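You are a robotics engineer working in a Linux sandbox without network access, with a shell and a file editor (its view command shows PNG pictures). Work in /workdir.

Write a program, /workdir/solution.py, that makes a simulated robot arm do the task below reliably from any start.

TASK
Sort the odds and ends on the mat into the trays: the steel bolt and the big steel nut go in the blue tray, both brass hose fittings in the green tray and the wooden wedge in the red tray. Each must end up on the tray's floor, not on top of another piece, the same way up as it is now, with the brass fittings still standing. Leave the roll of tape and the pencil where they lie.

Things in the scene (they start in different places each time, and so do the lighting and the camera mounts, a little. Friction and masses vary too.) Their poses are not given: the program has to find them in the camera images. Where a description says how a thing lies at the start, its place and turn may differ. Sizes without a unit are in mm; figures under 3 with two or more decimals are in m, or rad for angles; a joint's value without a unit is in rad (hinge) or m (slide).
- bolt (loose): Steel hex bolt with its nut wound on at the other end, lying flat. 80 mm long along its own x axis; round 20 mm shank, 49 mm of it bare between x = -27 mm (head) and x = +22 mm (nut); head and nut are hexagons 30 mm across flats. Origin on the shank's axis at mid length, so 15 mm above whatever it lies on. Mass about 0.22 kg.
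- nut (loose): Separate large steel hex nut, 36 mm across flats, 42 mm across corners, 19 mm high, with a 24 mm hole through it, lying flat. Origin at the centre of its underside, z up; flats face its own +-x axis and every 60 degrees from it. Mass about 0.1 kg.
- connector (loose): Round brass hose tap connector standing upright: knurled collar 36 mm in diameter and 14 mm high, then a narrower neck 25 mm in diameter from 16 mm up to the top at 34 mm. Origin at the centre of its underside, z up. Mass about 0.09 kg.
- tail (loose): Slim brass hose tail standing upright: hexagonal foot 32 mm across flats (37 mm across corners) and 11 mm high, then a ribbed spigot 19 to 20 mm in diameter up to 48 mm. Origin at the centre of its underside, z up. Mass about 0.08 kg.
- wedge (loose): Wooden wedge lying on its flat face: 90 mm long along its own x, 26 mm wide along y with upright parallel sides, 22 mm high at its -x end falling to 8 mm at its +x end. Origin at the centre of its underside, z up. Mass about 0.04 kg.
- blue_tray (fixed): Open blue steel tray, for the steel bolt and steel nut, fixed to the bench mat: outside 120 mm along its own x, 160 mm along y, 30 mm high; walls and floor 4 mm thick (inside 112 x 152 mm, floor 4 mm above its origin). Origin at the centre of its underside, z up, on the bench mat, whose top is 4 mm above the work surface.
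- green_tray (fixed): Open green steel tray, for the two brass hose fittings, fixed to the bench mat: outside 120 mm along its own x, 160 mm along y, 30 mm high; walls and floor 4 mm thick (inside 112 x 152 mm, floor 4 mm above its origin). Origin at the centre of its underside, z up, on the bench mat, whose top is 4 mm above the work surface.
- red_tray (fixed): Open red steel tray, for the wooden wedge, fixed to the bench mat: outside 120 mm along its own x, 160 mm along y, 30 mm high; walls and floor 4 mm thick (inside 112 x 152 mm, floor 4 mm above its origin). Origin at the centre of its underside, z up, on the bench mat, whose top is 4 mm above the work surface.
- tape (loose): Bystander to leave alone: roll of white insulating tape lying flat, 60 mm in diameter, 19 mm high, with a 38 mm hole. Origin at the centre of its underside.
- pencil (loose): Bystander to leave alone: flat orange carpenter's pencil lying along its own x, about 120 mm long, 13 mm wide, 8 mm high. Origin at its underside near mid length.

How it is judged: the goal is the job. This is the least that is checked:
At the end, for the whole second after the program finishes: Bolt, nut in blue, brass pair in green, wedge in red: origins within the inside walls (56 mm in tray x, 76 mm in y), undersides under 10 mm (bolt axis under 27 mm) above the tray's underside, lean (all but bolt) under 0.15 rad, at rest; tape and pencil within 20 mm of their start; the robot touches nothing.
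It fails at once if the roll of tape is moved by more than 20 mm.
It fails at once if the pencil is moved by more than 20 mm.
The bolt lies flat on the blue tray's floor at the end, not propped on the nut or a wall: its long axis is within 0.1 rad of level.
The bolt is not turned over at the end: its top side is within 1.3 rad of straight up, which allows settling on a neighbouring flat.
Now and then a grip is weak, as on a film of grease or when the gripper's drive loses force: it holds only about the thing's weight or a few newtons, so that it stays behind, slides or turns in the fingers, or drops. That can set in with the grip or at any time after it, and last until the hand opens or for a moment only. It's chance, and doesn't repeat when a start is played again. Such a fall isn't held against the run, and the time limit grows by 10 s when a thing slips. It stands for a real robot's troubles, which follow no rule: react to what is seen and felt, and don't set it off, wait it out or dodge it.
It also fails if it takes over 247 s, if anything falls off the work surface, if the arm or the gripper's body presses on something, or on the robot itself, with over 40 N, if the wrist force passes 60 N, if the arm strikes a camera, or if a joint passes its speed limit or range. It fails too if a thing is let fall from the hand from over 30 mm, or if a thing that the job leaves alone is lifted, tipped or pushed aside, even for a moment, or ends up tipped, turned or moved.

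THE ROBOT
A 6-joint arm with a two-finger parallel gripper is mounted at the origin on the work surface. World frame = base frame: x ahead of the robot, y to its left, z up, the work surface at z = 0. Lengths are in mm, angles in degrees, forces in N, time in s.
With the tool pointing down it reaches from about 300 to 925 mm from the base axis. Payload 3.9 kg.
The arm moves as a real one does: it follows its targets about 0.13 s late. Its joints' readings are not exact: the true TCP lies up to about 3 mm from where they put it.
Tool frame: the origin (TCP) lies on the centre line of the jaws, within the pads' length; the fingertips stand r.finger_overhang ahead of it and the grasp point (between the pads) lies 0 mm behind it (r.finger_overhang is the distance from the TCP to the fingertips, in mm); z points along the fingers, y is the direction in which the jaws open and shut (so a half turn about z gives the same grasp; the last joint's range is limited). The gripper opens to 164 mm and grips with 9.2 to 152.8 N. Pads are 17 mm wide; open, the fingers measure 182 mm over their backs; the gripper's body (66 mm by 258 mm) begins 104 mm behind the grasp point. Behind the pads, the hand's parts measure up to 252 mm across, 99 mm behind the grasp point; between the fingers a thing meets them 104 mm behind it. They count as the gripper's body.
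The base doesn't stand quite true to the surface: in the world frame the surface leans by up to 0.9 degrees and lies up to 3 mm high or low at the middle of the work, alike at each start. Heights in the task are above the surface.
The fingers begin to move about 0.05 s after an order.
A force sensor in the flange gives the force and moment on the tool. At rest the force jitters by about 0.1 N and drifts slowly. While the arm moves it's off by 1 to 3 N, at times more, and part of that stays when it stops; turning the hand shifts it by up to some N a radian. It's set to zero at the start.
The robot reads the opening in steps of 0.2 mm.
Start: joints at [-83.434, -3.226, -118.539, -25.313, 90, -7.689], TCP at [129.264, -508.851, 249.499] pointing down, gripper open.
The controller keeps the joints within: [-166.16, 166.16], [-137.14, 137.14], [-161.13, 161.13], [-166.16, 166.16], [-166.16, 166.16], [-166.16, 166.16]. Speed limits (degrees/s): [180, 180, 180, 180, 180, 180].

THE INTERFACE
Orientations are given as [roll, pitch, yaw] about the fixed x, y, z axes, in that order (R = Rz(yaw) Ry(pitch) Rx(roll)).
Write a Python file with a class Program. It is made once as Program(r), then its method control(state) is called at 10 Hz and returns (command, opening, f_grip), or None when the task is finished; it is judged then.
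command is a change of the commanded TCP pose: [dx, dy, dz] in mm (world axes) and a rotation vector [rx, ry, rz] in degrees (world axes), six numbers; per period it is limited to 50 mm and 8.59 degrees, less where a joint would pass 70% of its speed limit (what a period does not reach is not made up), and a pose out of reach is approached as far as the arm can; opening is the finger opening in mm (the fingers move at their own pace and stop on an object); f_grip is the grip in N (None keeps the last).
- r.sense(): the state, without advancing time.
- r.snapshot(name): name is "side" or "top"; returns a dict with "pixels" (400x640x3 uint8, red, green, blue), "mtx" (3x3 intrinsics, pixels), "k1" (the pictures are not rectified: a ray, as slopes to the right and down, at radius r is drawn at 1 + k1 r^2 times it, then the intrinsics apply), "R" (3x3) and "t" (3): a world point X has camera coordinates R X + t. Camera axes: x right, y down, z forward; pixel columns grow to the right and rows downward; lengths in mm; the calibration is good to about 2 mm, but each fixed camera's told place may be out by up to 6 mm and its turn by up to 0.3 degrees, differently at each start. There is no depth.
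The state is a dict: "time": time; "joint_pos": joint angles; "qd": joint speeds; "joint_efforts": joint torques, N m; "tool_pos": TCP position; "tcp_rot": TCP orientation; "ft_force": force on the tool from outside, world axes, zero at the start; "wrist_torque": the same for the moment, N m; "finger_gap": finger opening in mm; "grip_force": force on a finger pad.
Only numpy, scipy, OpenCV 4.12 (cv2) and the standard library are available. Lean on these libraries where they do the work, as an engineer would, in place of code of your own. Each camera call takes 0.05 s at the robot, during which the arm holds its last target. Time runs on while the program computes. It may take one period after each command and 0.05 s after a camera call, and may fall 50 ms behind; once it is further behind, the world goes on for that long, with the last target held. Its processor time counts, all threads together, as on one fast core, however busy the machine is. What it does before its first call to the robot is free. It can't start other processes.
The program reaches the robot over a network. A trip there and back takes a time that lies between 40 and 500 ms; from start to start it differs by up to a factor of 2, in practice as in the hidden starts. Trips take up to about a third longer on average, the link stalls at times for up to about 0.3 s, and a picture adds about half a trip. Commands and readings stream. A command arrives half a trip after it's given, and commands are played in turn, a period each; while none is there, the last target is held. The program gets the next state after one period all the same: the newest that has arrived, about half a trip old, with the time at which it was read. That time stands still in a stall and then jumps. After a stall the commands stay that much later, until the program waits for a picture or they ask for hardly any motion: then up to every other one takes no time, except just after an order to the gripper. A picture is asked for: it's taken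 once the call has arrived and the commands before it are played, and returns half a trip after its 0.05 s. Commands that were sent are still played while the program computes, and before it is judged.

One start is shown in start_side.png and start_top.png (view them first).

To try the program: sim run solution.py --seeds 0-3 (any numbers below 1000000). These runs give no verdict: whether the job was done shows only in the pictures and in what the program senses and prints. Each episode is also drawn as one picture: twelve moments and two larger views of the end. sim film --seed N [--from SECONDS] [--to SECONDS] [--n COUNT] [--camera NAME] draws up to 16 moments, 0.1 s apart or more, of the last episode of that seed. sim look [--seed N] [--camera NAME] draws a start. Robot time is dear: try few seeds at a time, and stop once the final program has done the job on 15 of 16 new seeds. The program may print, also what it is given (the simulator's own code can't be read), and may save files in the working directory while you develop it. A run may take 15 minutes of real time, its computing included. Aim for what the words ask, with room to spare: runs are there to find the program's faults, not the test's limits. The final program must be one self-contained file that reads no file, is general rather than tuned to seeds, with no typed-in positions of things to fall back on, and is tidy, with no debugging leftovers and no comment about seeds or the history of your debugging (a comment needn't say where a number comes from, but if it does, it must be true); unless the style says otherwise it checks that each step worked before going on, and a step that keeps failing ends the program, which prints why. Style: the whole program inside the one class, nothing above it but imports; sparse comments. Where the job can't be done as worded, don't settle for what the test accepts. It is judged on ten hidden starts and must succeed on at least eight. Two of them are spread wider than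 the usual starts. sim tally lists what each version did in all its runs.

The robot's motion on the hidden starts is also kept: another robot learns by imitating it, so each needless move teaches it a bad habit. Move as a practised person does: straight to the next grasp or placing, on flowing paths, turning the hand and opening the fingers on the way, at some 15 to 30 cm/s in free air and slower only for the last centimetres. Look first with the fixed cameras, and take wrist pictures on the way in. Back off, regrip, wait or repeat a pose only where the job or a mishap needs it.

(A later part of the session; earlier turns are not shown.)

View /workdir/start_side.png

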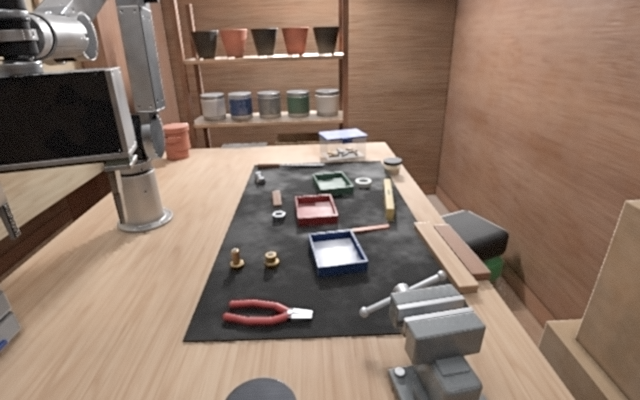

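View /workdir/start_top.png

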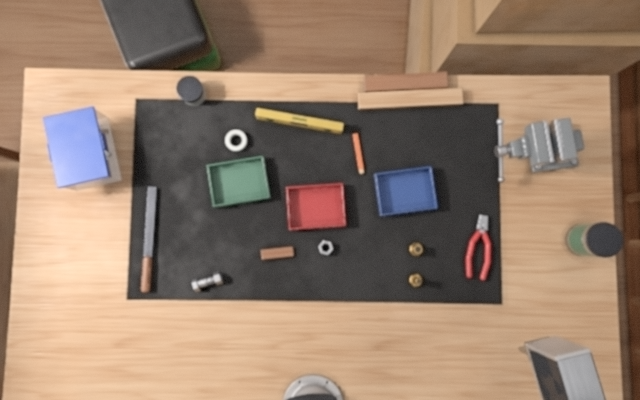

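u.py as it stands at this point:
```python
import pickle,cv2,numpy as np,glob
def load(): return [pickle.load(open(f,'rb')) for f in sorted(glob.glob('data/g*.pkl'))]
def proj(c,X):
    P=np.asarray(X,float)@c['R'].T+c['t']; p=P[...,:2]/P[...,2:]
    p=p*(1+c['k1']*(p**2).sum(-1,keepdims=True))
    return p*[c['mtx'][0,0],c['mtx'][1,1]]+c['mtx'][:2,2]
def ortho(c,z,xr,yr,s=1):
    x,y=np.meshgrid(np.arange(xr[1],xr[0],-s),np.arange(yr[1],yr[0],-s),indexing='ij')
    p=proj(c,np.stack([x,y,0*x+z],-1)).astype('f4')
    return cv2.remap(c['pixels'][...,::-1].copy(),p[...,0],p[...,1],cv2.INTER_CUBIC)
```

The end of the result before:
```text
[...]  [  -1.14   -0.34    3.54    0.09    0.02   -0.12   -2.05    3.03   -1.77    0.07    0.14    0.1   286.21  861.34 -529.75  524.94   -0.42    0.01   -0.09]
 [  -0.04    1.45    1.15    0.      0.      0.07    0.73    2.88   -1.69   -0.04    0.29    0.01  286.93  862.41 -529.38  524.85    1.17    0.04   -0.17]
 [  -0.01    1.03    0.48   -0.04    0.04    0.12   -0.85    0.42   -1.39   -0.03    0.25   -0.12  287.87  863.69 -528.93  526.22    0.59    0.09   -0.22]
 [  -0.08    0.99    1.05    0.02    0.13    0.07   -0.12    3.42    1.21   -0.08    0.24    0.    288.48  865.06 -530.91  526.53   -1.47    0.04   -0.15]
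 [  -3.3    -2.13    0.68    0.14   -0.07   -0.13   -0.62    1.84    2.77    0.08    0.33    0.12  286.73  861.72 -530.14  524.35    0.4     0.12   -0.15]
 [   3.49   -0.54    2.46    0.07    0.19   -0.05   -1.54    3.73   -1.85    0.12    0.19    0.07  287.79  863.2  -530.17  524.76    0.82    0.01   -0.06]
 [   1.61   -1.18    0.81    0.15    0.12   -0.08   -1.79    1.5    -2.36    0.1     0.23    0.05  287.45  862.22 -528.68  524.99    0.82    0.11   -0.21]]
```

```bash
cd /workdir; cat > c2.py <<'E'
from u import *
D=load(); L=[];M=[]
def dev(I,B):
    k=np.clip((I*B).sum(-1)/(B*B).sum(-1),.35,1.1)
    return np.linalg.norm(I-k[...,None]*B,axis=-1)
for d in D:
    c=d['top']; I=cv2.GaussianBlur(c['pixels'].astype('f4'),(0,0),.5)
    m=np.zeros((400,640),'u1'); cv2.fillPoly(m,[proj(c,[[295,-520,5],[295,520,5],[855,520,5],[855,-520,5]]).astype(int)],1)
    B=np.median(I[m>0],0)*np.ones_like(I)
    for s,t in ((25,45),(10,18)):
        w=cv2.erode(((dev(I,B)<t)&(m>0)).astype('u1'),np.ones((5,5)))*(I.sum(-1)>.8*B.sum(-1)).astype('f4')
        B=(cv2.GaussianBlur(I*w[...,None],(0,0),s)+.01*B)/(cv2.GaussianBlur(w,(0,0),s)+.01)[...,None]
    e=dev(I,B)*m
    L.append(cv2.resize(cv2.applyColorMap(np.clip(e*2.5,0,255).astype('u1'),cv2.COLORMAP_TURBO)[70:330,100:540],None,fx=1.5,fy=1.5))
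    I=d['side']['pixels'].astype('f4'); w=np.minimum(I[...,0],I[...,1])-I[...,2]
    M.append(cv2.resize(cv2.applyColorMap(np.clip(w*5,0,255).astype('u1'),cv2.COLORMAP_TURBO)[140:330,190:420],None,fx=2,fy=2))
cv2.imwrite('pics/m.png',np.vstack([np.hstack(L[i:i+3]) for i in range(0,12,3)]))
cv2.imwrite('pics/m2.png',np.vstack([np.hstack(M[i:i+4]) for i in range(0,12,4)]))
E
python3 c2.py
```

View /workdir/pics/m.png

View /workdir/pics/m2.png

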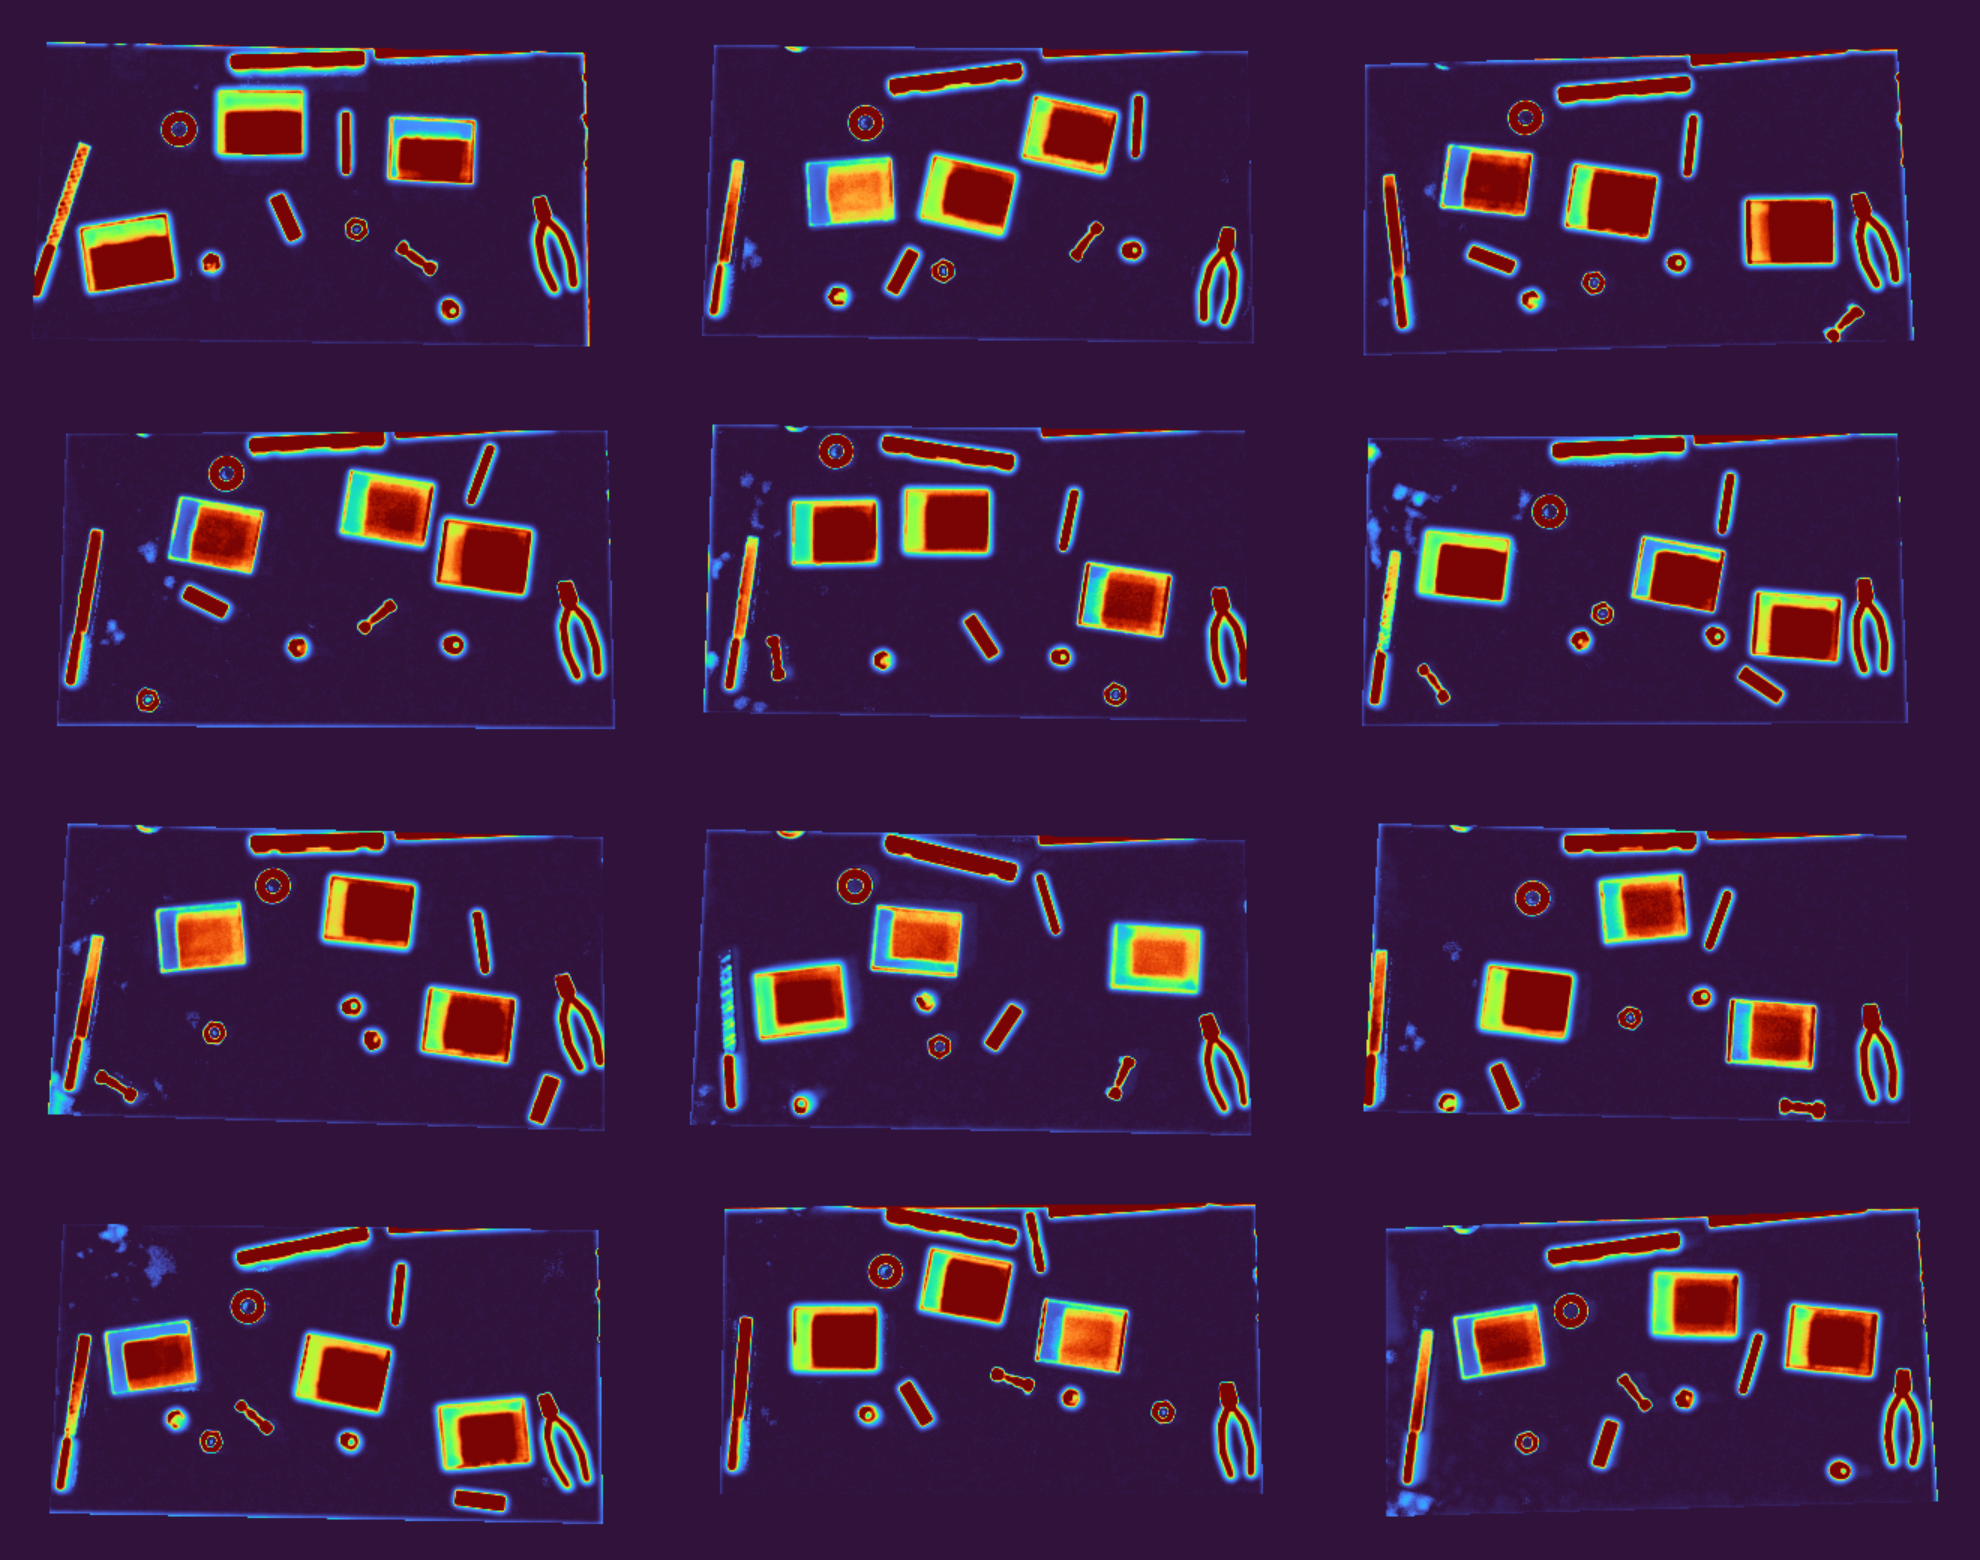

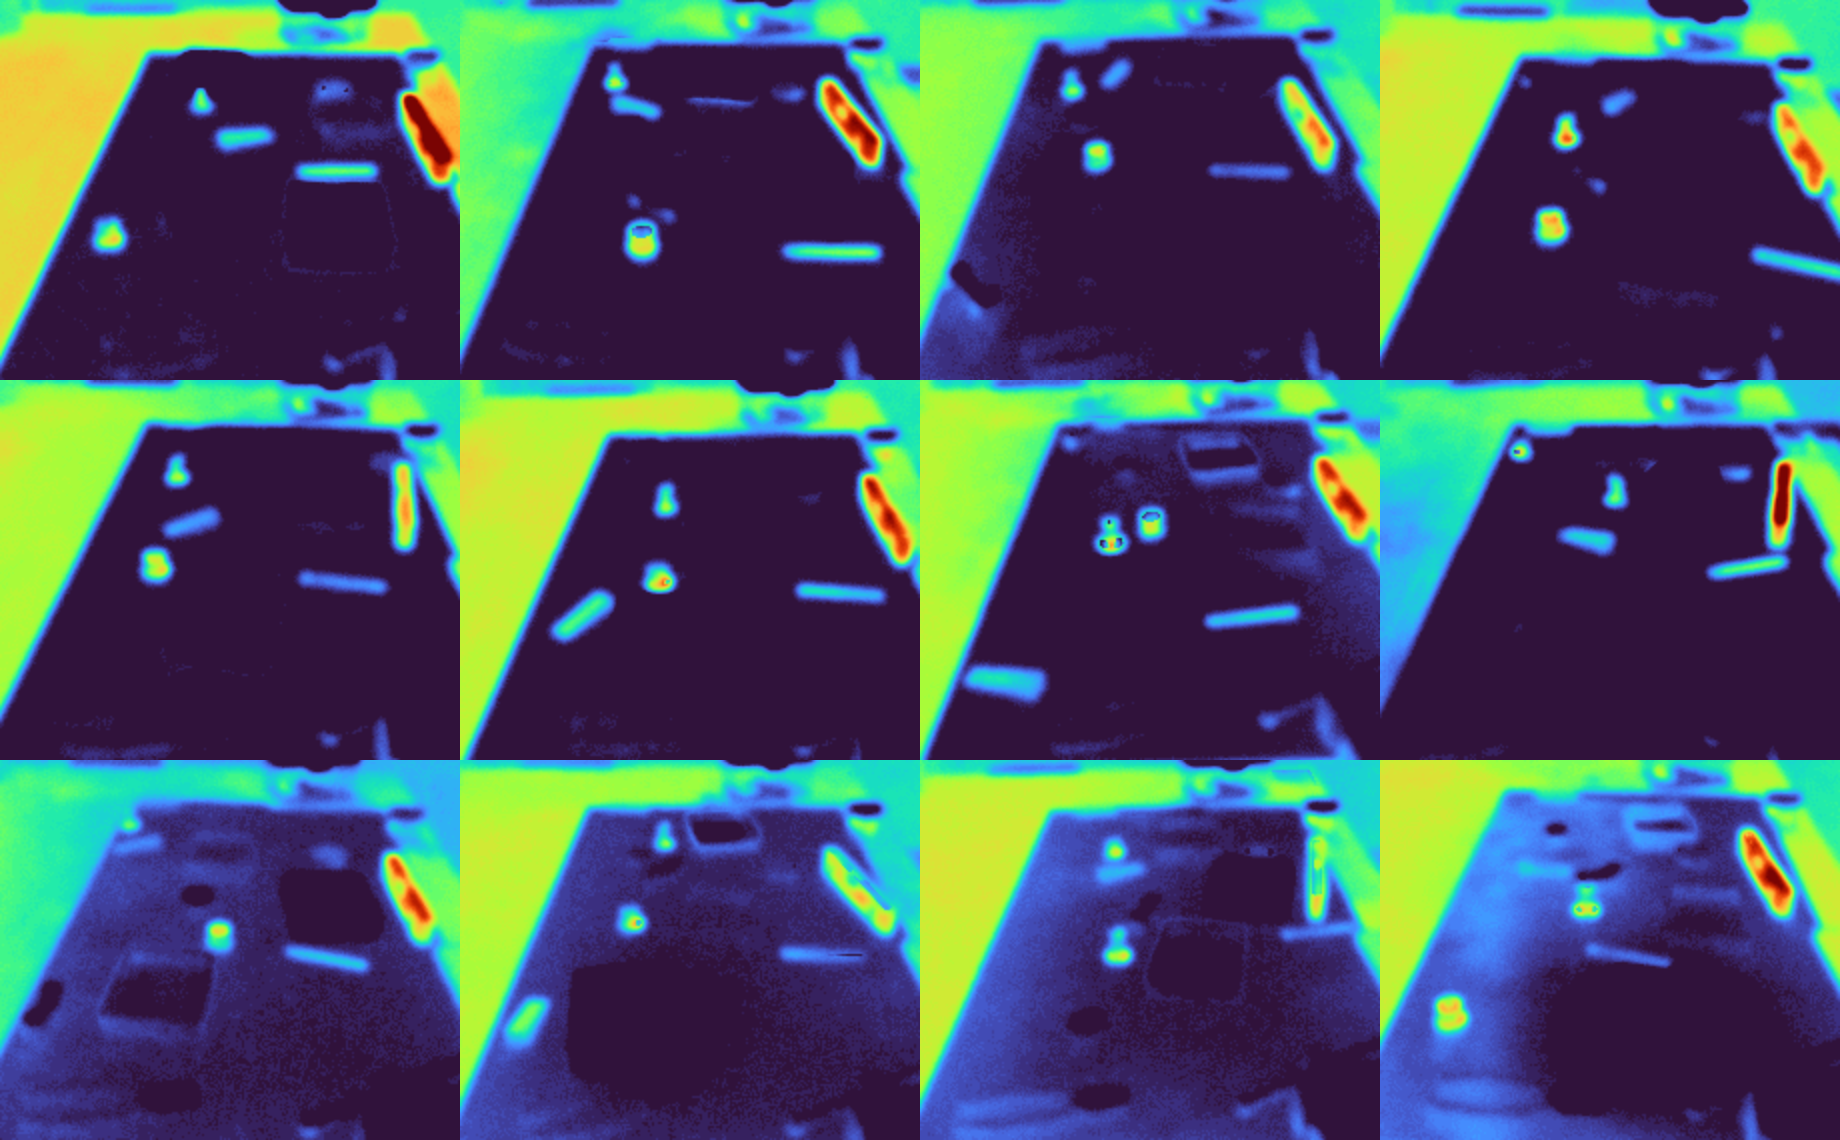

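```bash
cd /workdir; cat > solution.py <<'E'
import itertools

import cv2
import numpy as np
from scipy.ndimage import gaussian_filter1d, map_coordinates
from scipy.optimize import least_squares
from scipy.spatial.transform import Rotation


class Program:
    """Sorts five loose parts into three trays. Units: mm, degrees, N; heights are above the mat."""

    class Failure(Exception):
        pass

    MAT_PLANE = (4.16, 0.00537, 0.00695)  # z = a + b x + c y, measured by touch
    FLANGE_RADIUS = 86.0  # the robot's foot, as it appears from above
    RIM, FLOOR = 30.0, 4.0
    PAD, FINGER = 17.0, 10.0
    CELL, CORNER, GRID = 2.0, np.array([100.0, -700.0]), (450, 700)
    SPEED, TURN_SPEED, DT = 280.0, 60.0, 0.1
    TRIES = 5

    # tip: fingertip height at the grasp; width: what the pads meet; span: what they must pass
    PARTS = {
        "bolt": dict(tray="blue", tip=4, width=20, span=20, height=30, force=16, warm=False),
        "nut": dict(tray="blue", tip=3, width=36, span=38, height=19, force=12, warm=False),
        "connector": dict(tray="green", tip=18, width=25, span=25, height=34, force=12, warm=True),
        "tail": dict(tray="green", tip=18, width=20, span=25, height=48, force=12, warm=True),
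        "wedge": dict(tray="red", tip=3, width=26, span=26, height=22, force=12, warm=True),
    }

    def __init__(self, r):
        cv2.setNumThreads(1)
        self.r = r
        self.shapes = self.make_shapes()
        self.state = r.sense()
        self.pos = np.array(self.state["tool_pos"], float)
        self.yaw, self.tilt = float(self.state["tcp_rot"][2]), 0.0
        self.opening, self.force = float(self.state["finger_gap"]), 12.0
        self.parts, self.trays = {}, {}
        self.script = self.run()

    def control(self, state):
        self.state = state
        try:
            return next(self.script, None)
        except self.Failure as why:
            print("Stopped:", why)
            return None

    # ---------- geometry ----------

    @staticmethod
    def turn(points, yaw):
        c, s = np.cos(np.radians(yaw)), np.sin(np.radians(yaw))
        x, y = points[..., 0], points[..., 1]
        return np.stack([c * x - s * y, s * x + c * y], -1)

    def lift(self, xy, height=0.0):
        xy = np.asarray(xy, float)
        a, b, c = self.MAT_PLANE
        return np.concatenate([xy, (a + b * xy[..., 0] + c * xy[..., 1] + height)[..., None]], -1)

    def tray_at(self, xy):
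        for name, tray in self.trays.items():
            if np.all(np.abs(self.turn(xy - tray["xy"], -tray["yaw"])) < (56, 76)):
                return name
        return None

    def ground(self, xy):
        return self.FLOOR if self.tray_at(xy) else 0.0

    @staticmethod
    def make_shapes():
        """Each shape is a list of convex pieces, resting on z = 0."""
        def prism(across, z0, z1, n=16):
            a = (np.arange(n) + 0.5) * 2 * np.pi / n
            radius = across / 2 / (np.cos(np.pi / 6) if n == 6 else 1)
            return np.array([[radius * np.cos(t), radius * np.sin(t), z] for t in a for z in (z0, z1)])

        def box(x, y, z):
            return np.array(list(itertools.product((-x / 2, x / 2), (-y / 2, y / 2), (0, z))))

        def lay(pieces, angle, middle):
            pieces = [Rotation.from_euler("y", angle, degrees=True).apply(p - (0, 0, middle)) for p in pieces]
            low = min(p[:, 2].min() for p in pieces)
            return [p - (0, 0, low) for p in pieces]

        connector = [prism(36, 0, 14), prism(25, 14, 34)]
        tail = [prism(32, 0, 11, 6), prism(20, 11, 48)]
        return {
            ("tray", "up"): [box(120, 160, 30)],
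            ("bolt", "up"): lay([prism(30, -40, -26, 6), prism(20, -26, 24), prism(30, 24, 39, 6)], 90, 0),
            ("nut", "up"): [prism(36, 0, 19, 6)],
            ("wedge", "up"): [box(90, 26, 15)],
            ("connector", "up"): connector,
            ("tail", "up"): tail,
        }

    def place_shape(self, thing):
        base = self.lift(thing["xy"], thing["base"])[2]
        return [np.c_[self.turn(p, thing["yaw"]) + thing["xy"], p[:, 2] + base]
                for p in self.shapes[thing["name"], thing["pose"]]]

    # ---------- cameras ----------

    @staticmethod
    def project(cam, points):
        p = points @ cam["R"].T + cam["t"]
        p = p[..., :2] / p[..., 2:]
        p = p * (1 + cam["k1"] * (p ** 2).sum(-1, keepdims=True))
        return p * np.diag(cam["mtx"])[:2] + cam["mtx"][:2, 2]

    @staticmethod
    def rays(cam, pixels):
        pixels = np.asarray(pixels, float).reshape(-1, 1, 2)
        slopes = cv2.undistortPoints(pixels, cam["mtx"], np.array([cam["k1"], 0, 0, 0]))[:, 0]
        return np.c_[slopes, np.ones(len(slopes))]

    def meet(self, cam, rays, height):
        a, b, c = self.MAT_PLANE
        eye, way, normal = -cam["R"].T @ cam["t"], rays @ cam["R"], np.array([-b, -c, 1])
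        return (eye + way * ((a + height - eye @ normal) / (way @ normal))[:, None])[:, :2]

    def cell_pixels(self, cam, height):
        cells = np.stack(np.indices(self.GRID), -1) * self.CELL + self.CORNER
        coarse = self.project(cam, self.lift(cells, height))
        return coarse.astype(np.float32)

    def find_edge(self, cam, feature, points, normals, height, reach):
        """Rays to the steepest rise of a feature along each normal, and the pixels per mm there."""
        steps = np.linspace(-reach, reach, 101)
        px = self.project(cam, self.lift(points[:, None] + steps[:, None] * normals[:, None], height))
        profile = map_coordinates(feature, [px[..., 1], px[..., 0]], order=1, cval=np.nan)
        slope = np.nan_to_num(gaussian_filter1d(profile, 3, axis=1, order=1))
        best, row = slope.argmax(1), np.arange(len(points))
        peak = slope[row, best]
        ok = (best > 8) & (best < 92) & (peak > 0.4 * np.percentile(peak, 75))
        ok &= (slope[row, np.minimum(best + 2, 100)] > 0) & (slope[row, best - 2] > 0)
        if ok.sum() < 8:
            return np.zeros((0, 3)), np.zeros(0), np.zeros_like(ok)
        along = self.project(cam, self.lift(points + self.turn(normals, 90), height)) - px[:, 50]
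        across = (px[:, 51] - px[:, 50]) / (steps[1] - steps[0])
        scale = np.abs(along[:, 0] * across[:, 1] - along[:, 1] * across[:, 0]) / np.linalg.norm(along, axis=1)
        return self.rays(cam, px[row, best][ok]), scale[ok], ok

    def find_mat(self, top):
        """Rough extent (x0, x1, y0, y1) of the largest dark area on the bench."""
        step = 5.0
        cells = np.stack(np.indices((160, 280)), -1) * step + self.CORNER
        px = self.project(top, self.lift(cells)).astype(np.float32)
        red = cv2.remap(top["pixels"][..., 0].copy(), px, None, cv2.INTER_LINEAR, borderValue=255)
        dark = cv2.threshold(red, 0, 1, cv2.THRESH_BINARY_INV | cv2.THRESH_OTSU)[1]
        _, labels, stats, _ = cv2.connectedComponentsWithStats(cv2.morphologyEx(dark, cv2.MORPH_OPEN, np.ones((3, 3))))
        mat = labels == 1 + stats[1:, cv2.CC_STAT_AREA].argmax()
        extent = []
        for axis in (0, 1):
            count = mat.sum(1 - axis)
            extent += list(np.flatnonzero(count > 0.3 * count.max())[[0, -1]] * step + self.CORNER[axis])
        return np.array(extent)

    def calibrate(self, shots):
        """Corrects both camera poses: the robot's foot is at the origin, and both see the same mat."""
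        box = self.find_mat(shots["top"])
        side = np.repeat(np.arange(4), 40)
        normals = np.array([[-1.0, 0], [1, 0], [0, -1], [0, 1]])[side]
        share = np.tile(np.linspace(0.04, 0.96, 40), 4)[:, None]
        points = box[::2] + share * (box[1::2] - box[::2])
        points[np.arange(160), side // 2] = box[side]
        edges = {}
        for name, reach in (("top", 25), ("side", 40)):
            red = cv2.GaussianBlur(shots[name]["pixels"][..., 0].astype(np.float32), (0, 0), 0.6)
            edges[name] = self.find_edge(shots[name], red, points, normals, 0, reach)
        rgb = shots["top"]["pixels"].astype(np.float32)
        warmth = cv2.GaussianBlur((rgb[..., 0] - rgb[..., 2]) / (rgb.sum(-1) + 30), (0, 0), 0.6)
        ring = self.turn(np.array([1.0, 0]), np.linspace(-70, 70, 40))
        foot, foot_scale, _ = self.find_edge(shots["top"], warmth, ring * self.FLANGE_RADIUS, ring, -2, 25)

        def cameras(v):
            cams = {}
            for name, w in (("top", v[:6]), ("side", v[6:12])):
                shot = shots[name]
                rot = shot["R"] @ Rotation.from_rotvec(w[3:], degrees=True).as_matrix()
                cams[name] = dict(mtx=shot["mtx"], k1=shot["k1"], R=rot, t=-rot @ (w[:3] - shot["R"].T @ shot["t"]))
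            return cams

        def residuals(v):
            cams = cameras(v)
            misses = [(np.linalg.norm(self.meet(cams["top"], foot, -2), axis=1) - self.FLANGE_RADIUS) * foot_scale / 0.5]
            for name, (rays, scale, ok) in edges.items():
                s = side[ok]
                low = -4.0 * ((s == 2) & (name == "side"))  # the side camera sees the mat's near face
                xy = self.turn(self.meet(cams[name], rays, low), v[16])
                misses.append((xy[np.arange(len(s)), s // 2] - v[12:16][s]) * scale / 0.6)
            miss = np.concatenate(misses)
            return np.r_[v[:12] / np.tile([3, 3, 3, 0.12, 0.12, 0.12], 2), miss / (1 + (miss / 1.5) ** 2) ** 0.45]

        v = least_squares(residuals, np.r_[np.zeros(12), box, 0], x_scale="jac", max_nfev=20).x
        self.cams = cameras(v)
        corners = v[12:16][[[0, 2], [0, 3], [1, 3], [1, 2]]] + 5 * np.array([[1, 1], [1, -1], [-1, -1], [-1, 1]])
        self.mat = self.turn(corners, -v[16])

    # ---------- finding things ----------

    @staticmethod
    def contrast(image, back, brightest=1.1):
        """Colour distance from the background that a shadow does not explain."""
        gain = np.clip((image * back).sum(-1) / ((back * back).sum(-1) + 1), 0.35, brightest)
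        return np.linalg.norm(image - gain[..., None] * back, axis=-1)

    def mat_colour(self, image, on_mat):
        back = np.median(image[on_mat], 0) * np.ones_like(image)
        for sigma, limit in ((6, 45), (2.5, 18)):
            bare = cv2.erode(((self.contrast(image, back) < limit) & on_mat).astype(np.uint8), np.ones((5, 5)))
            bare = (bare * (image.sum(-1) > 0.8 * back.sum(-1))).astype(np.float32)[..., None]
            small = cv2.resize(np.dstack([image * bare, bare]), None, fx=0.25, fy=0.25, interpolation=cv2.INTER_AREA)
            smooth = cv2.resize(cv2.GaussianBlur(small, (0, 0), sigma), image.shape[1::-1])
            back = (smooth[..., :3] + 0.01 * back) / (smooth[..., 3:] + 0.01)
        return back

    def draw(self, cam, pieces, window=(0, 0, 640, 400), zoom=1, hole=None):
        x0, y0, x1, y1 = window
        canvas = np.zeros(((y1 - y0) * zoom, (x1 - x0) * zoom), np.uint8)
        for piece, shade in [(p, 255) for p in pieces] + ([] if hole is None else [(hole, 0)]):
            px = (self.project(cam, piece) - (x0, y0) + 0.5) * zoom - 0.5
            cv2.fillConvexPoly(canvas, cv2.convexHull(np.round(px * 16).astype(np.int32)), shade, cv2.LINE_AA, 4)
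        return canvas

    def cover(self, things, margin, camera="top"):
        mask = self.draw(self.cams[camera], [p for t in things for p in self.place_shape(t)])
        return cv2.dilate(mask, cv2.getStructuringElement(cv2.MORPH_ELLIPSE, (2 * margin + 1,) * 2)) > 127

    def view(self, camera, feature, valid, centre, radius, blur=0.9):
        """A window of a 0..1 feature picture around a point, for comparing with silhouettes."""
        cam = self.cams[camera]
        middle = self.project(cam, centre)
        half = radius * cam["mtx"][0, 0] / (cam["R"] @ centre + cam["t"])[2] + 3
        x0, y0 = np.clip(middle - half, 0, (630, 390)).astype(int)
        x1, y1 = np.clip(middle + half, (x0 + 4, y0 + 4), (640, 400)).astype(int)
        return dict(cam=cam, window=(x0, y0, x1, y1), blur=blur,
                    seen=np.clip(feature[y0:y1, x0:x1], 0, 1), valid=valid[y0:y1, x0:x1])

    def silhouette(self, thing, view):
        pieces, hole = self.place_shape(thing), None
        if thing["name"] == "nut":
            face = pieces[0][1::2]
            hole = face.mean(0) + 0.6 * (face - face.mean(0))
        canvas = self.draw(view["cam"], pieces, view["window"], 3, hole)
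        canvas = cv2.resize(canvas, view["seen"].shape[::-1], interpolation=cv2.INTER_AREA)
        return cv2.GaussianBlur(canvas.astype(np.float32) / 255, (0, 0), view["blur"])

    def fit(self, thing, views, yaws):
        """Refines a thing's place and turn; its score is the overlap of silhouette and picture."""
        def posed(v):
            return dict(thing, xy=v[:2], yaw=v[2])

        def misfit(v):
            return np.concatenate([(self.silhouette(posed(v), w) - w["seen"])[w["valid"]] for w in views])

        v = min((np.r_[thing["xy"], yaw] for yaw in yaws), key=lambda v: (misfit(v) ** 2).sum())
        probes, miss = np.diag([1.0, 1.0, 3.0]), misfit(v)
        for _ in range(6):
            slope = np.stack([(misfit(v + d) - misfit(v - d)) / 2 for d in probes], 1)
            step = np.clip(-np.linalg.solve(slope.T @ slope + 0.02 * np.eye(3), slope.T @ miss), -4, 4)
            v = v + probes @ step
            miss = misfit(v)
            if np.abs(step).max() < 0.2:
                break
        seen = np.concatenate([w["seen"][w["valid"]] for w in views])
        common = (seen * (seen + miss)).sum()
        return dict(posed(v), score=common / (common + (miss ** 2).sum() + 1e-6))

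    def find_trays(self, image, on_mat, back):
        tint = image / (image.sum(-1, keepdims=True) + 20) - back / (back.sum(-1, keepdims=True) + 20)
        red, green, blue = np.moveaxis(tint, -1, 0)
        for name, hue in (("red", red - np.maximum(green, blue)), ("green", green - np.maximum(red, blue)),
                          ("blue", blue - np.maximum(red, green))):
            mask = ((hue > (0.1 if name == "red" else 0.035)) & on_mat).astype(np.uint8)
            count, labels, stats, _ = cv2.connectedComponentsWithStats(cv2.morphologyEx(mask, cv2.MORPH_OPEN, np.ones((15, 15))))
            if count < 2:
                raise self.Failure(f"the {name} tray is not to be seen")
            blob = labels == 1 + stats[1:, cv2.CC_STAT_AREA].argmax()
            xy = self.meet(self.cams["top"], self.rays(self.cams["top"], np.argwhere(blob).mean(0)[::-1]), 20)[0]
            near = cv2.dilate(blob.astype(np.uint8), np.ones((11, 11))) > 0
            view = self.view("top", hue / np.median(hue[blob]) * near, on_mat, self.lift(xy, 15), 115, 1.2)
            tray = self.fit(dict(name="tray", pose="up", xy=xy, base=0.0), [view], range(-90, 90, 10))
            if tray["score"] < 0.75:
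                raise self.Failure(f"the {name} patch does not look like a tray")
            self.trays[name] = tray

    def candidates(self, names, image, contrast, valid):
        """The best fit of each named part to each blob of a likely size."""
        top = self.cams["top"]
        count, labels, stats, centres = cv2.connectedComponentsWithStats(((contrast > 35) & valid).astype(np.uint8))
        found = {name: {} for name in names}
        for i in range(1, count):
            area = stats[i, cv2.CC_STAT_AREA]
            if not 50 < area < 700:
                continue
            blob = labels == i
            red, _, blue = image[blob].mean(0)
            warm = (red - blue) / (red + blue) > 0.13
            xy = self.meet(top, self.rays(top, centres[i]), 15)[0]
            others = cv2.dilate(((labels > 0) & ~blob).astype(np.uint8), np.ones((3, 3))) > 0
            feature = (contrast - 10) / (0.8 * np.median(contrast[blob]) - 10)
            for name in names:
                long = name in ("bolt", "wedge")
                if warm != self.PARTS[name]["warm"] or not (130 < area if long else area < 330):
                    continue
                view = self.view("top", feature, valid & ~others, self.lift(xy, 15), 65 if long else 36)
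                thing = dict(name=name, pose="up", xy=xy, base=self.ground(xy))
                found[name][i] = self.fit(thing, [view], range(0, 180, 12) if long else range(0, 60, 10))
        return found

    @staticmethod
    def assign(found):
        """One blob for each part, with the best total score."""
        names = list(found)
        choices = [ids for ids in itertools.product(*(found[n] for n in names)) if len(set(ids)) == len(ids)]
        if not choices:
            return None
        ids = max(choices, key=lambda ids: sum(found[n][i]["score"] for n, i in zip(names, ids)))
        return {n: found[n][i] for n, i in zip(names, ids)}

    def survey(self):
        shots = {name: self.r.snapshot(name) for name in ("top", "side")}
        self.calibrate(shots)
        image = cv2.GaussianBlur(shots["top"]["pixels"].astype(np.float32), (0, 0), 0.5)
        on_mat = self.draw(self.cams["top"], [self.lift(self.mat)]) > 127
        back = self.mat_colour(image, on_mat)
        self.find_trays(image, on_mat, back)
        contrast = self.contrast(image, back)
        valid = on_mat & ~self.cover(self.trays.values(), 2)
        self.parts = self.assign(self.candidates(self.PARTS, image, contrast, valid))
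        if not self.parts or min(p["score"] for p in self.parts.values()) < 0.5:
            raise self.Failure("not all five parts can be made out on the mat")
        clutter = ((contrast > 35) & valid & ~self.cover(self.parts.values(), 3)).astype(np.uint8)
        clutter = cv2.morphologyEx(clutter, cv2.MORPH_OPEN, np.ones((2, 2)))
        self.fixed = cv2.remap(clutter, self.cell_pixels(self.cams["top"], 10), None, cv2.INTER_NEAREST) * np.float32(25)
        for tray in self.trays.values():
            outline = self.turn(np.array([[-58.0, -78], [-58, 78], [58, 78], [58, -78]]), tray["yaw"]) + tray["xy"]
            cv2.polylines(self.fixed, [self.to_cells(outline)], True, self.RIM, 2, cv2.LINE_8, 4)

    # ---------- planning ----------

    def to_cells(self, xy):
        return np.round((xy - self.CORNER)[..., ::-1] / self.CELL * 16).astype(np.int32)

    def heights(self, without=None):
        heights = self.fixed.copy()
        for name, part in self.parts.items():
            if name != without:
                top = self.PARTS["tail" if name == "connector" else name]["height"] + part["base"]
                for piece in self.place_shape(part):
                    cv2.fillConvexPoly(heights, cv2.convexHull(self.to_cells(piece[:, :2])), float(top), cv2.LINE_8, 4)
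        return heights

    def room_map(self, without):
        free = (self.heights(without) == 0).astype(np.uint8)
        return cv2.distanceTransform(free, cv2.DIST_L2, 5) * self.CELL

    def room(self, room_map, outline, xy, yaw):
        """The least free distance round an outline, for each of many places and turns."""
        cells = (self.turn(outline, yaw[:, None]) + xy[:, None] - self.CORNER) / self.CELL
        return map_coordinates(room_map, np.moveaxis(cells, -1, 0), order=1).min(1)

    def finger_outline(self, opening):
        xs = np.linspace(-self.PAD / 2, self.PAD / 2, 3)
        return np.array([(x, s * (opening / 2 + d)) for x in xs for s in (-1, 1) for d in (0, self.FINGER)])

    @staticmethod
    def wrist_angle(xy, yaw):
        return np.degrees(np.arctan2(xy[..., 1], xy[..., 0])) - 10 - yaw

    def plan_grasp(self, name):
        part, spec = self.parts[name], self.PARTS[name]
        slides, turns = {
            "bolt": ((0, -5, 5, -9, 9), np.arange(-360, 361, 180)),
            "wedge": ((0, -8, 8, -16, 16, -24, 24), np.arange(-360, 361, 180)),
            "nut": ((0,), np.arange(-330, 331, 60)),
        }.get(name, ((0,), self.yaw - part["yaw"] + np.arange(-180, 181, 7.5)))
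        slide, yaw = np.array(list(itertools.product(slides, part["yaw"] + turns))).T
        xy = part["xy"] + self.turn(np.c_[slide, 0 * slide], part["yaw"])
        room_map, plans = self.room_map(name), []
        for play in (12, 9, 6, 4):
            opening = spec["span"] + 2 * play
            room = self.room(room_map, self.finger_outline(opening), xy, yaw)
            safety = np.minimum(room, play)
            cost = (0.02 * np.abs(yaw - self.yaw) + 0.1 * np.abs(slide) - safety - 0.3 * np.minimum(room, 14)
                    + 100 * (np.abs(self.wrist_angle(xy, yaw)) > 135))
            i = cost.argmin()
            plans.append(dict(xy=xy[i], yaw=yaw[i], opening=opening, safety=safety[i], cost=cost[i]))
        return min(plans, key=lambda p: p["cost"])

    def plan_place(self, name, opening):
        """Where to set the held part down; the first of a pair leaves half of the tray free."""
        part, colour = self.parts[name], self.PARTS[name]["tray"]
        tray = self.trays[colour]
        held = np.vstack(self.place_shape(part))[:, :2]
        hull = cv2.convexHull(self.turn(held - self.pos[:2], -self.yaw).astype(np.float32))[:, 0]
        hull = cv2.approxPolyDP(hull, 1.0, True)[:, 0]
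        outline = np.vstack([hull, (hull + np.roll(hull, 1, 0)) / 2, self.finger_outline(opening)])
        shared = any(n != name and s["tray"] == colour and not self.is_sorted(n) for n, s in self.PARTS.items())
        ys = (-38, -32, 32, 38) if shared else np.arange(-48, 49, 8)
        x, y, turn = np.array(list(itertools.product(np.arange(-24, 25, 8), ys, np.arange(-90, 91, 7.5)))).T
        xy, yaw = tray["xy"] + self.turn(np.c_[x, y], tray["yaw"]), self.yaw + turn
        room = self.room(self.room_map(name), outline, xy, yaw)
        cost = (0.03 * np.abs(turn) + 0.02 * np.linalg.norm(xy - self.pos[:2], axis=1) - np.minimum(room, 20)
                + 100 * (np.abs(self.wrist_angle(xy, yaw)) > 150))
        i = cost.argmin()
        return dict(xy=xy[i], yaw=yaw[i], room=room[i])

    def is_sorted(self, name):
        part = self.parts[name]
        return part["pose"] == "up" and self.tray_at(part["xy"]) == self.PARTS[name]["tray"]

    def choose(self, todo):
        """The part that begins the shortest round, among those the fingers have room for."""
        def length(order):
            stops = [self.pos[:2]]
            for name in order:
                stops += [self.parts[name]["xy"], self.trays[self.PARTS[name]["tray"]]["xy"]]
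            return np.linalg.norm(np.diff(stops, axis=0), axis=1).sum()

        plans = {}
        for order in sorted(itertools.permutations(todo), key=length):
            if order[0] not in plans:
                plans[order[0]] = self.plan_grasp(order[0])
                if plans[order[0]]["safety"] >= 6:
                    break
        return max(plans.items(), key=lambda item: item[1]["safety"])

    # ---------- moving ----------

    def step(self, pos=None, yaw=None, tilt=None):
        def attitude():
            return Rotation.from_euler("ZY", (self.yaw, self.tilt), degrees=True)

        before, start = attitude(), self.pos
        if pos is not None:
            self.pos, self.yaw, self.tilt = pos, yaw, tilt
        spin = (attitude() * before.inv()).as_rotvec(degrees=True)
        return np.r_[self.pos - start, spin], self.opening, self.force

    @staticmethod
    def ease(u):
        u = np.clip(u, 0, 1)
        return u ** 3 * (10 - 15 * u + 6 * u * u)

    @staticmethod
    def cruise(t, total, ramp):
        """Share of the way done at time t, at a steady speed between two smooth ramps."""
        def run_up(t):
            u = np.clip(t / ramp, 0, 1)
            return ramp * (u - np.sin(np.pi * u) / np.pi) / 2 + np.maximum(t - ramp, 0)

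        return (run_up(t) - run_up(t - total + ramp)) / (total - ramp)

    def route(self, goal, yaw, tilt, below, radius, held=None):
        """Poses for one arch: up, across and down, blended wherever the load is clear of everything."""
        start = self.pos
        chord = goal[:2] - start[:2]
        share = np.linspace(0, 1, 60)
        line = start[:2] + share[:, None] * chord
        reach = np.linalg.norm(line, axis=1)
        bulge = max(0.0, min(340, reach[0], reach[-1]) - reach.min())
        line += line / reach[:, None] * (4 * share * (1 - share) * bulge)[:, None]
        swept = np.zeros(self.GRID, np.uint8)
        cv2.polylines(swept, [self.to_cells(line)], False, 1, int(2 * (radius + 6) / self.CELL), cv2.LINE_8, 4)
        tallest = max(self.RIM, self.heights(held)[swept > 0].max(initial=0)) + below
        ends = np.array([start[2], goal[2]])
        clear = self.lift([start[:2], goal[:2]], tallest + 5)[:, 2]
        level = np.maximum(ends, clear + (16 if held else 12))
        rise, fall = level - ends
        t_up, t_down = np.sqrt([rise, fall]) * (0.09, 0.125 if held else 0.1)

        length = np.hypot(np.linalg.norm(np.diff(line, axis=0), axis=1).sum(), level[1] - level[0])
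        busy = max(length / self.SPEED, np.hypot(yaw - self.yaw, tilt - self.tilt) / self.TURN_SPEED, 1e-3)
        ramp = min(0.6, np.sqrt(0.6 * busy))
        t_across = max(busy, ramp) + ramp
        u = np.linspace(0, 1, 101)
        creep = np.interp(2.0, self.cruise(u * t_across, t_across, ramp) * (length + 10), u * t_across)
        t_free = np.interp(clear[0] - ends[0], self.ease(u) * rise, u * t_up) if rise else 0.0
        t_sink = np.interp(level[1] - clear[1], self.ease(u) * fall, u * t_down) if fall else 0.0
        begin = max(0.0, t_free - creep)
        descend = max(0.0, begin + t_across - creep - t_sink)
        total = max(t_up, begin + t_across, descend + t_down)

        t = np.linspace(0, total, int(np.ceil(total / self.DT)) + 1)[1:]
        s = np.clip(self.cruise(t - begin, t_across, ramp), 0, 1)
        z = (ends[0] + rise * self.ease(t / max(t_up, 1e-3)) + s * (level[1] - level[0])
             - fall * self.ease((t - descend) / max(t_down, 1e-3)))
        xyz = np.c_[np.interp(s, share, line[:, 0]), np.interp(s, share, line[:, 1]), z]
        return list(zip(xyz, self.yaw + s * (yaw - self.yaw), self.tilt + s * (tilt - self.tilt), t >= t_free))

    def travel(self, goal, yaw, tilt=0.0, opening=None):
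        opening = opening or self.opening
        radius = min(max(opening, self.opening), 70) / 2 + self.FINGER + 3
        for pos, way, lean, free in self.route(goal, yaw, tilt, self.r.finger_overhang, radius):
            if free:
                self.opening = opening
            yield self.step(pos, way, lean)

    def grip(self, name):
        """Shuts the fingers and returns the gap at which they hold something, or None."""
        was, self.opening, self.force = self.opening, 0.0, self.PARTS[name]["force"]
        last, open_seen = self.state, False
        for _ in range(30):
            yield self.step()
            now = self.state
            gap = now["finger_gap"]
            if now["time"] > last["time"]:
                steady = abs(gap - last["finger_gap"]) < 0.5
                if gap < 8:
                    return None
                if gap < was - 3 and steady and now["grip_force"] > 0.6 * self.force:
                    return gap
                last = now
        return None

    def sort(self, name, grasp):
        part, spec = self.parts[name], self.PARTS[name]
        goal = self.lift(grasp["xy"], part["base"] + spec["tip"] + self.r.finger_overhang)
        yield from self.travel(goal, grasp["yaw"], 0.0, grasp["opening"])
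        yield self.step()
        gap = yield from self.grip(name)
        print(name, "gap", gap, grasp)
        if gap is None:
            raise self.Failure("missed")
        self.pos = np.array(self.state["tool_pos"], float)
        below = self.pos[2] - self.lift(self.pos[:2], part["base"])[2]
        release = gap + 14
        place = self.plan_place(name, release)
        goal = self.lift(place["xy"], self.FLOOR + below + 0.6)
        offset, turn = part["xy"] - self.pos[:2], place["yaw"] - self.yaw
        radius = np.linalg.norm(offset) + (48 if name in ("bolt", "wedge") else 30)
        for pos, yaw, tilt, _ in self.route(goal, place["yaw"], 0.0, below, radius, name):
            yield self.step(pos, yaw, tilt)
            if self.state["finger_gap"] < gap - 8:
                for _ in range(10):
                    yield self.step()
                yield from self.travel(np.array([230, 300 * np.sign(self.pos[1]), 200.0]), 0.0)
                self.r.snapshot("top"), self.r.snapshot("side")
                raise self.Failure("lost")
        yield self.step()
        self.opening = release
        for _ in range(3):
            yield self.step()
        part.update(xy=place["xy"] + self.turn(offset, turn), yaw=part["yaw"] + turn, base=self.FLOOR)

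    def run(self):
        self.survey()
        while todo := [n for n in self.PARTS if not self.is_sorted(n)]:
            yield from self.sort(*self.choose(todo))
        yield from self.travel(np.array([330, self.pos[1], 150.0]), self.yaw)
        self.r.snapshot("top"), self.r.snapshot("side")
E
cat > off.py <<'E'
from u import *
import time,solution
np.set_printoptions(precision=1,suppress=True,linewidth=200)
class Fake:
    finger_overhang=11.
    def __init__(s,d): s.d=d
    def sense(s): return dict(tool_pos=[129.2,-508.5,249],tcp_rot=[180,0,-75.7],finger_gap=164,time=0)
    def snapshot(s,n): return s.d[n]
def overlay(p,shot,cam='top',z=4,win=(150,110,490,310)):
    im=cv2.resize(shot['pixels'][...,::-1],None,fx=z,fy=z,interpolation=cv2.INTER_CUBIC)
    for t in list(p.parts.values())+list(p.trays.values()):
        for q in p.place_shape(t):
            cv2.polylines(im,[cv2.convexHull((((p.project(p.cams[cam],q)+.5)*z-.5)*16).astype('i4'))],True,(0,255,255),1,cv2.LINE_AA,4)
    return im[win[1]*z:win[3]*z,win[0]*z:win[2]*z]
if __name__=='__main__':
  L=[]
  for d in load():
    p=solution.Program(Fake(d)); oa=p.assign
    def a(f):
        print('  ',{n:sorted([round(float(t['score']),2) for t in v.values()])[::-1] for n,v in f.items()}); return oa(f)
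    p.assign=a
    t=time.process_time(); p.survey(); t1=time.process_time(); n,g=p.choose(list(p.PARTS))
    print('%.2f %.3f'%(t1-t,time.process_time()-t1),np.array([t['score']*10 for t in p.trays.values()]),[round(float(p.plan_grasp(n)['safety']),1) for n in p.PARTS])
    L.append(overlay(p,d['top'],z=3))
  cv2.imwrite('pics/m.png',np.vstack([np.hstack(L[i:i+2]) for i in range(0,6,2)]))
E
python3 off.py
```

View /workdir/pics/m.png

```text
   {'bolt': [0.86, 0.27, 0.25], 'nut': [0.85, 0.22], 'connector': [0.98, 0.96, 0.4], 'tail': [0.97, 0.95, 0.39], 'wedge': [0.99, 0.71, 0.63, 0.4, 0.39]}
0.37 0.005 [9.2 9.5 9.6] [12.0, 12.0, 12.0, 12.0, 12.0]
Traceback (most recent call last):
  File "/workdir/off.py", line 22, in <module>
    t=time.process_time(); p.survey(); t1=time.process_time(); n,g=p.choose(list(p.PARTS))
                           ~~~~~~~~^^
  File "/workdir/solution.py", line 332, in survey
    self.find_trays(image, on_mat, back)
    ~~~~~~~~~~~~~~~^^^^^^^^^^^^^^^^^^^^^
  File "/workdir/solution.py", line 289, in find_trays
    raise self.Failure(f"the {name} patch does not look like a tray")
solution.Program.Failure: the green patch does not look like a tray
```

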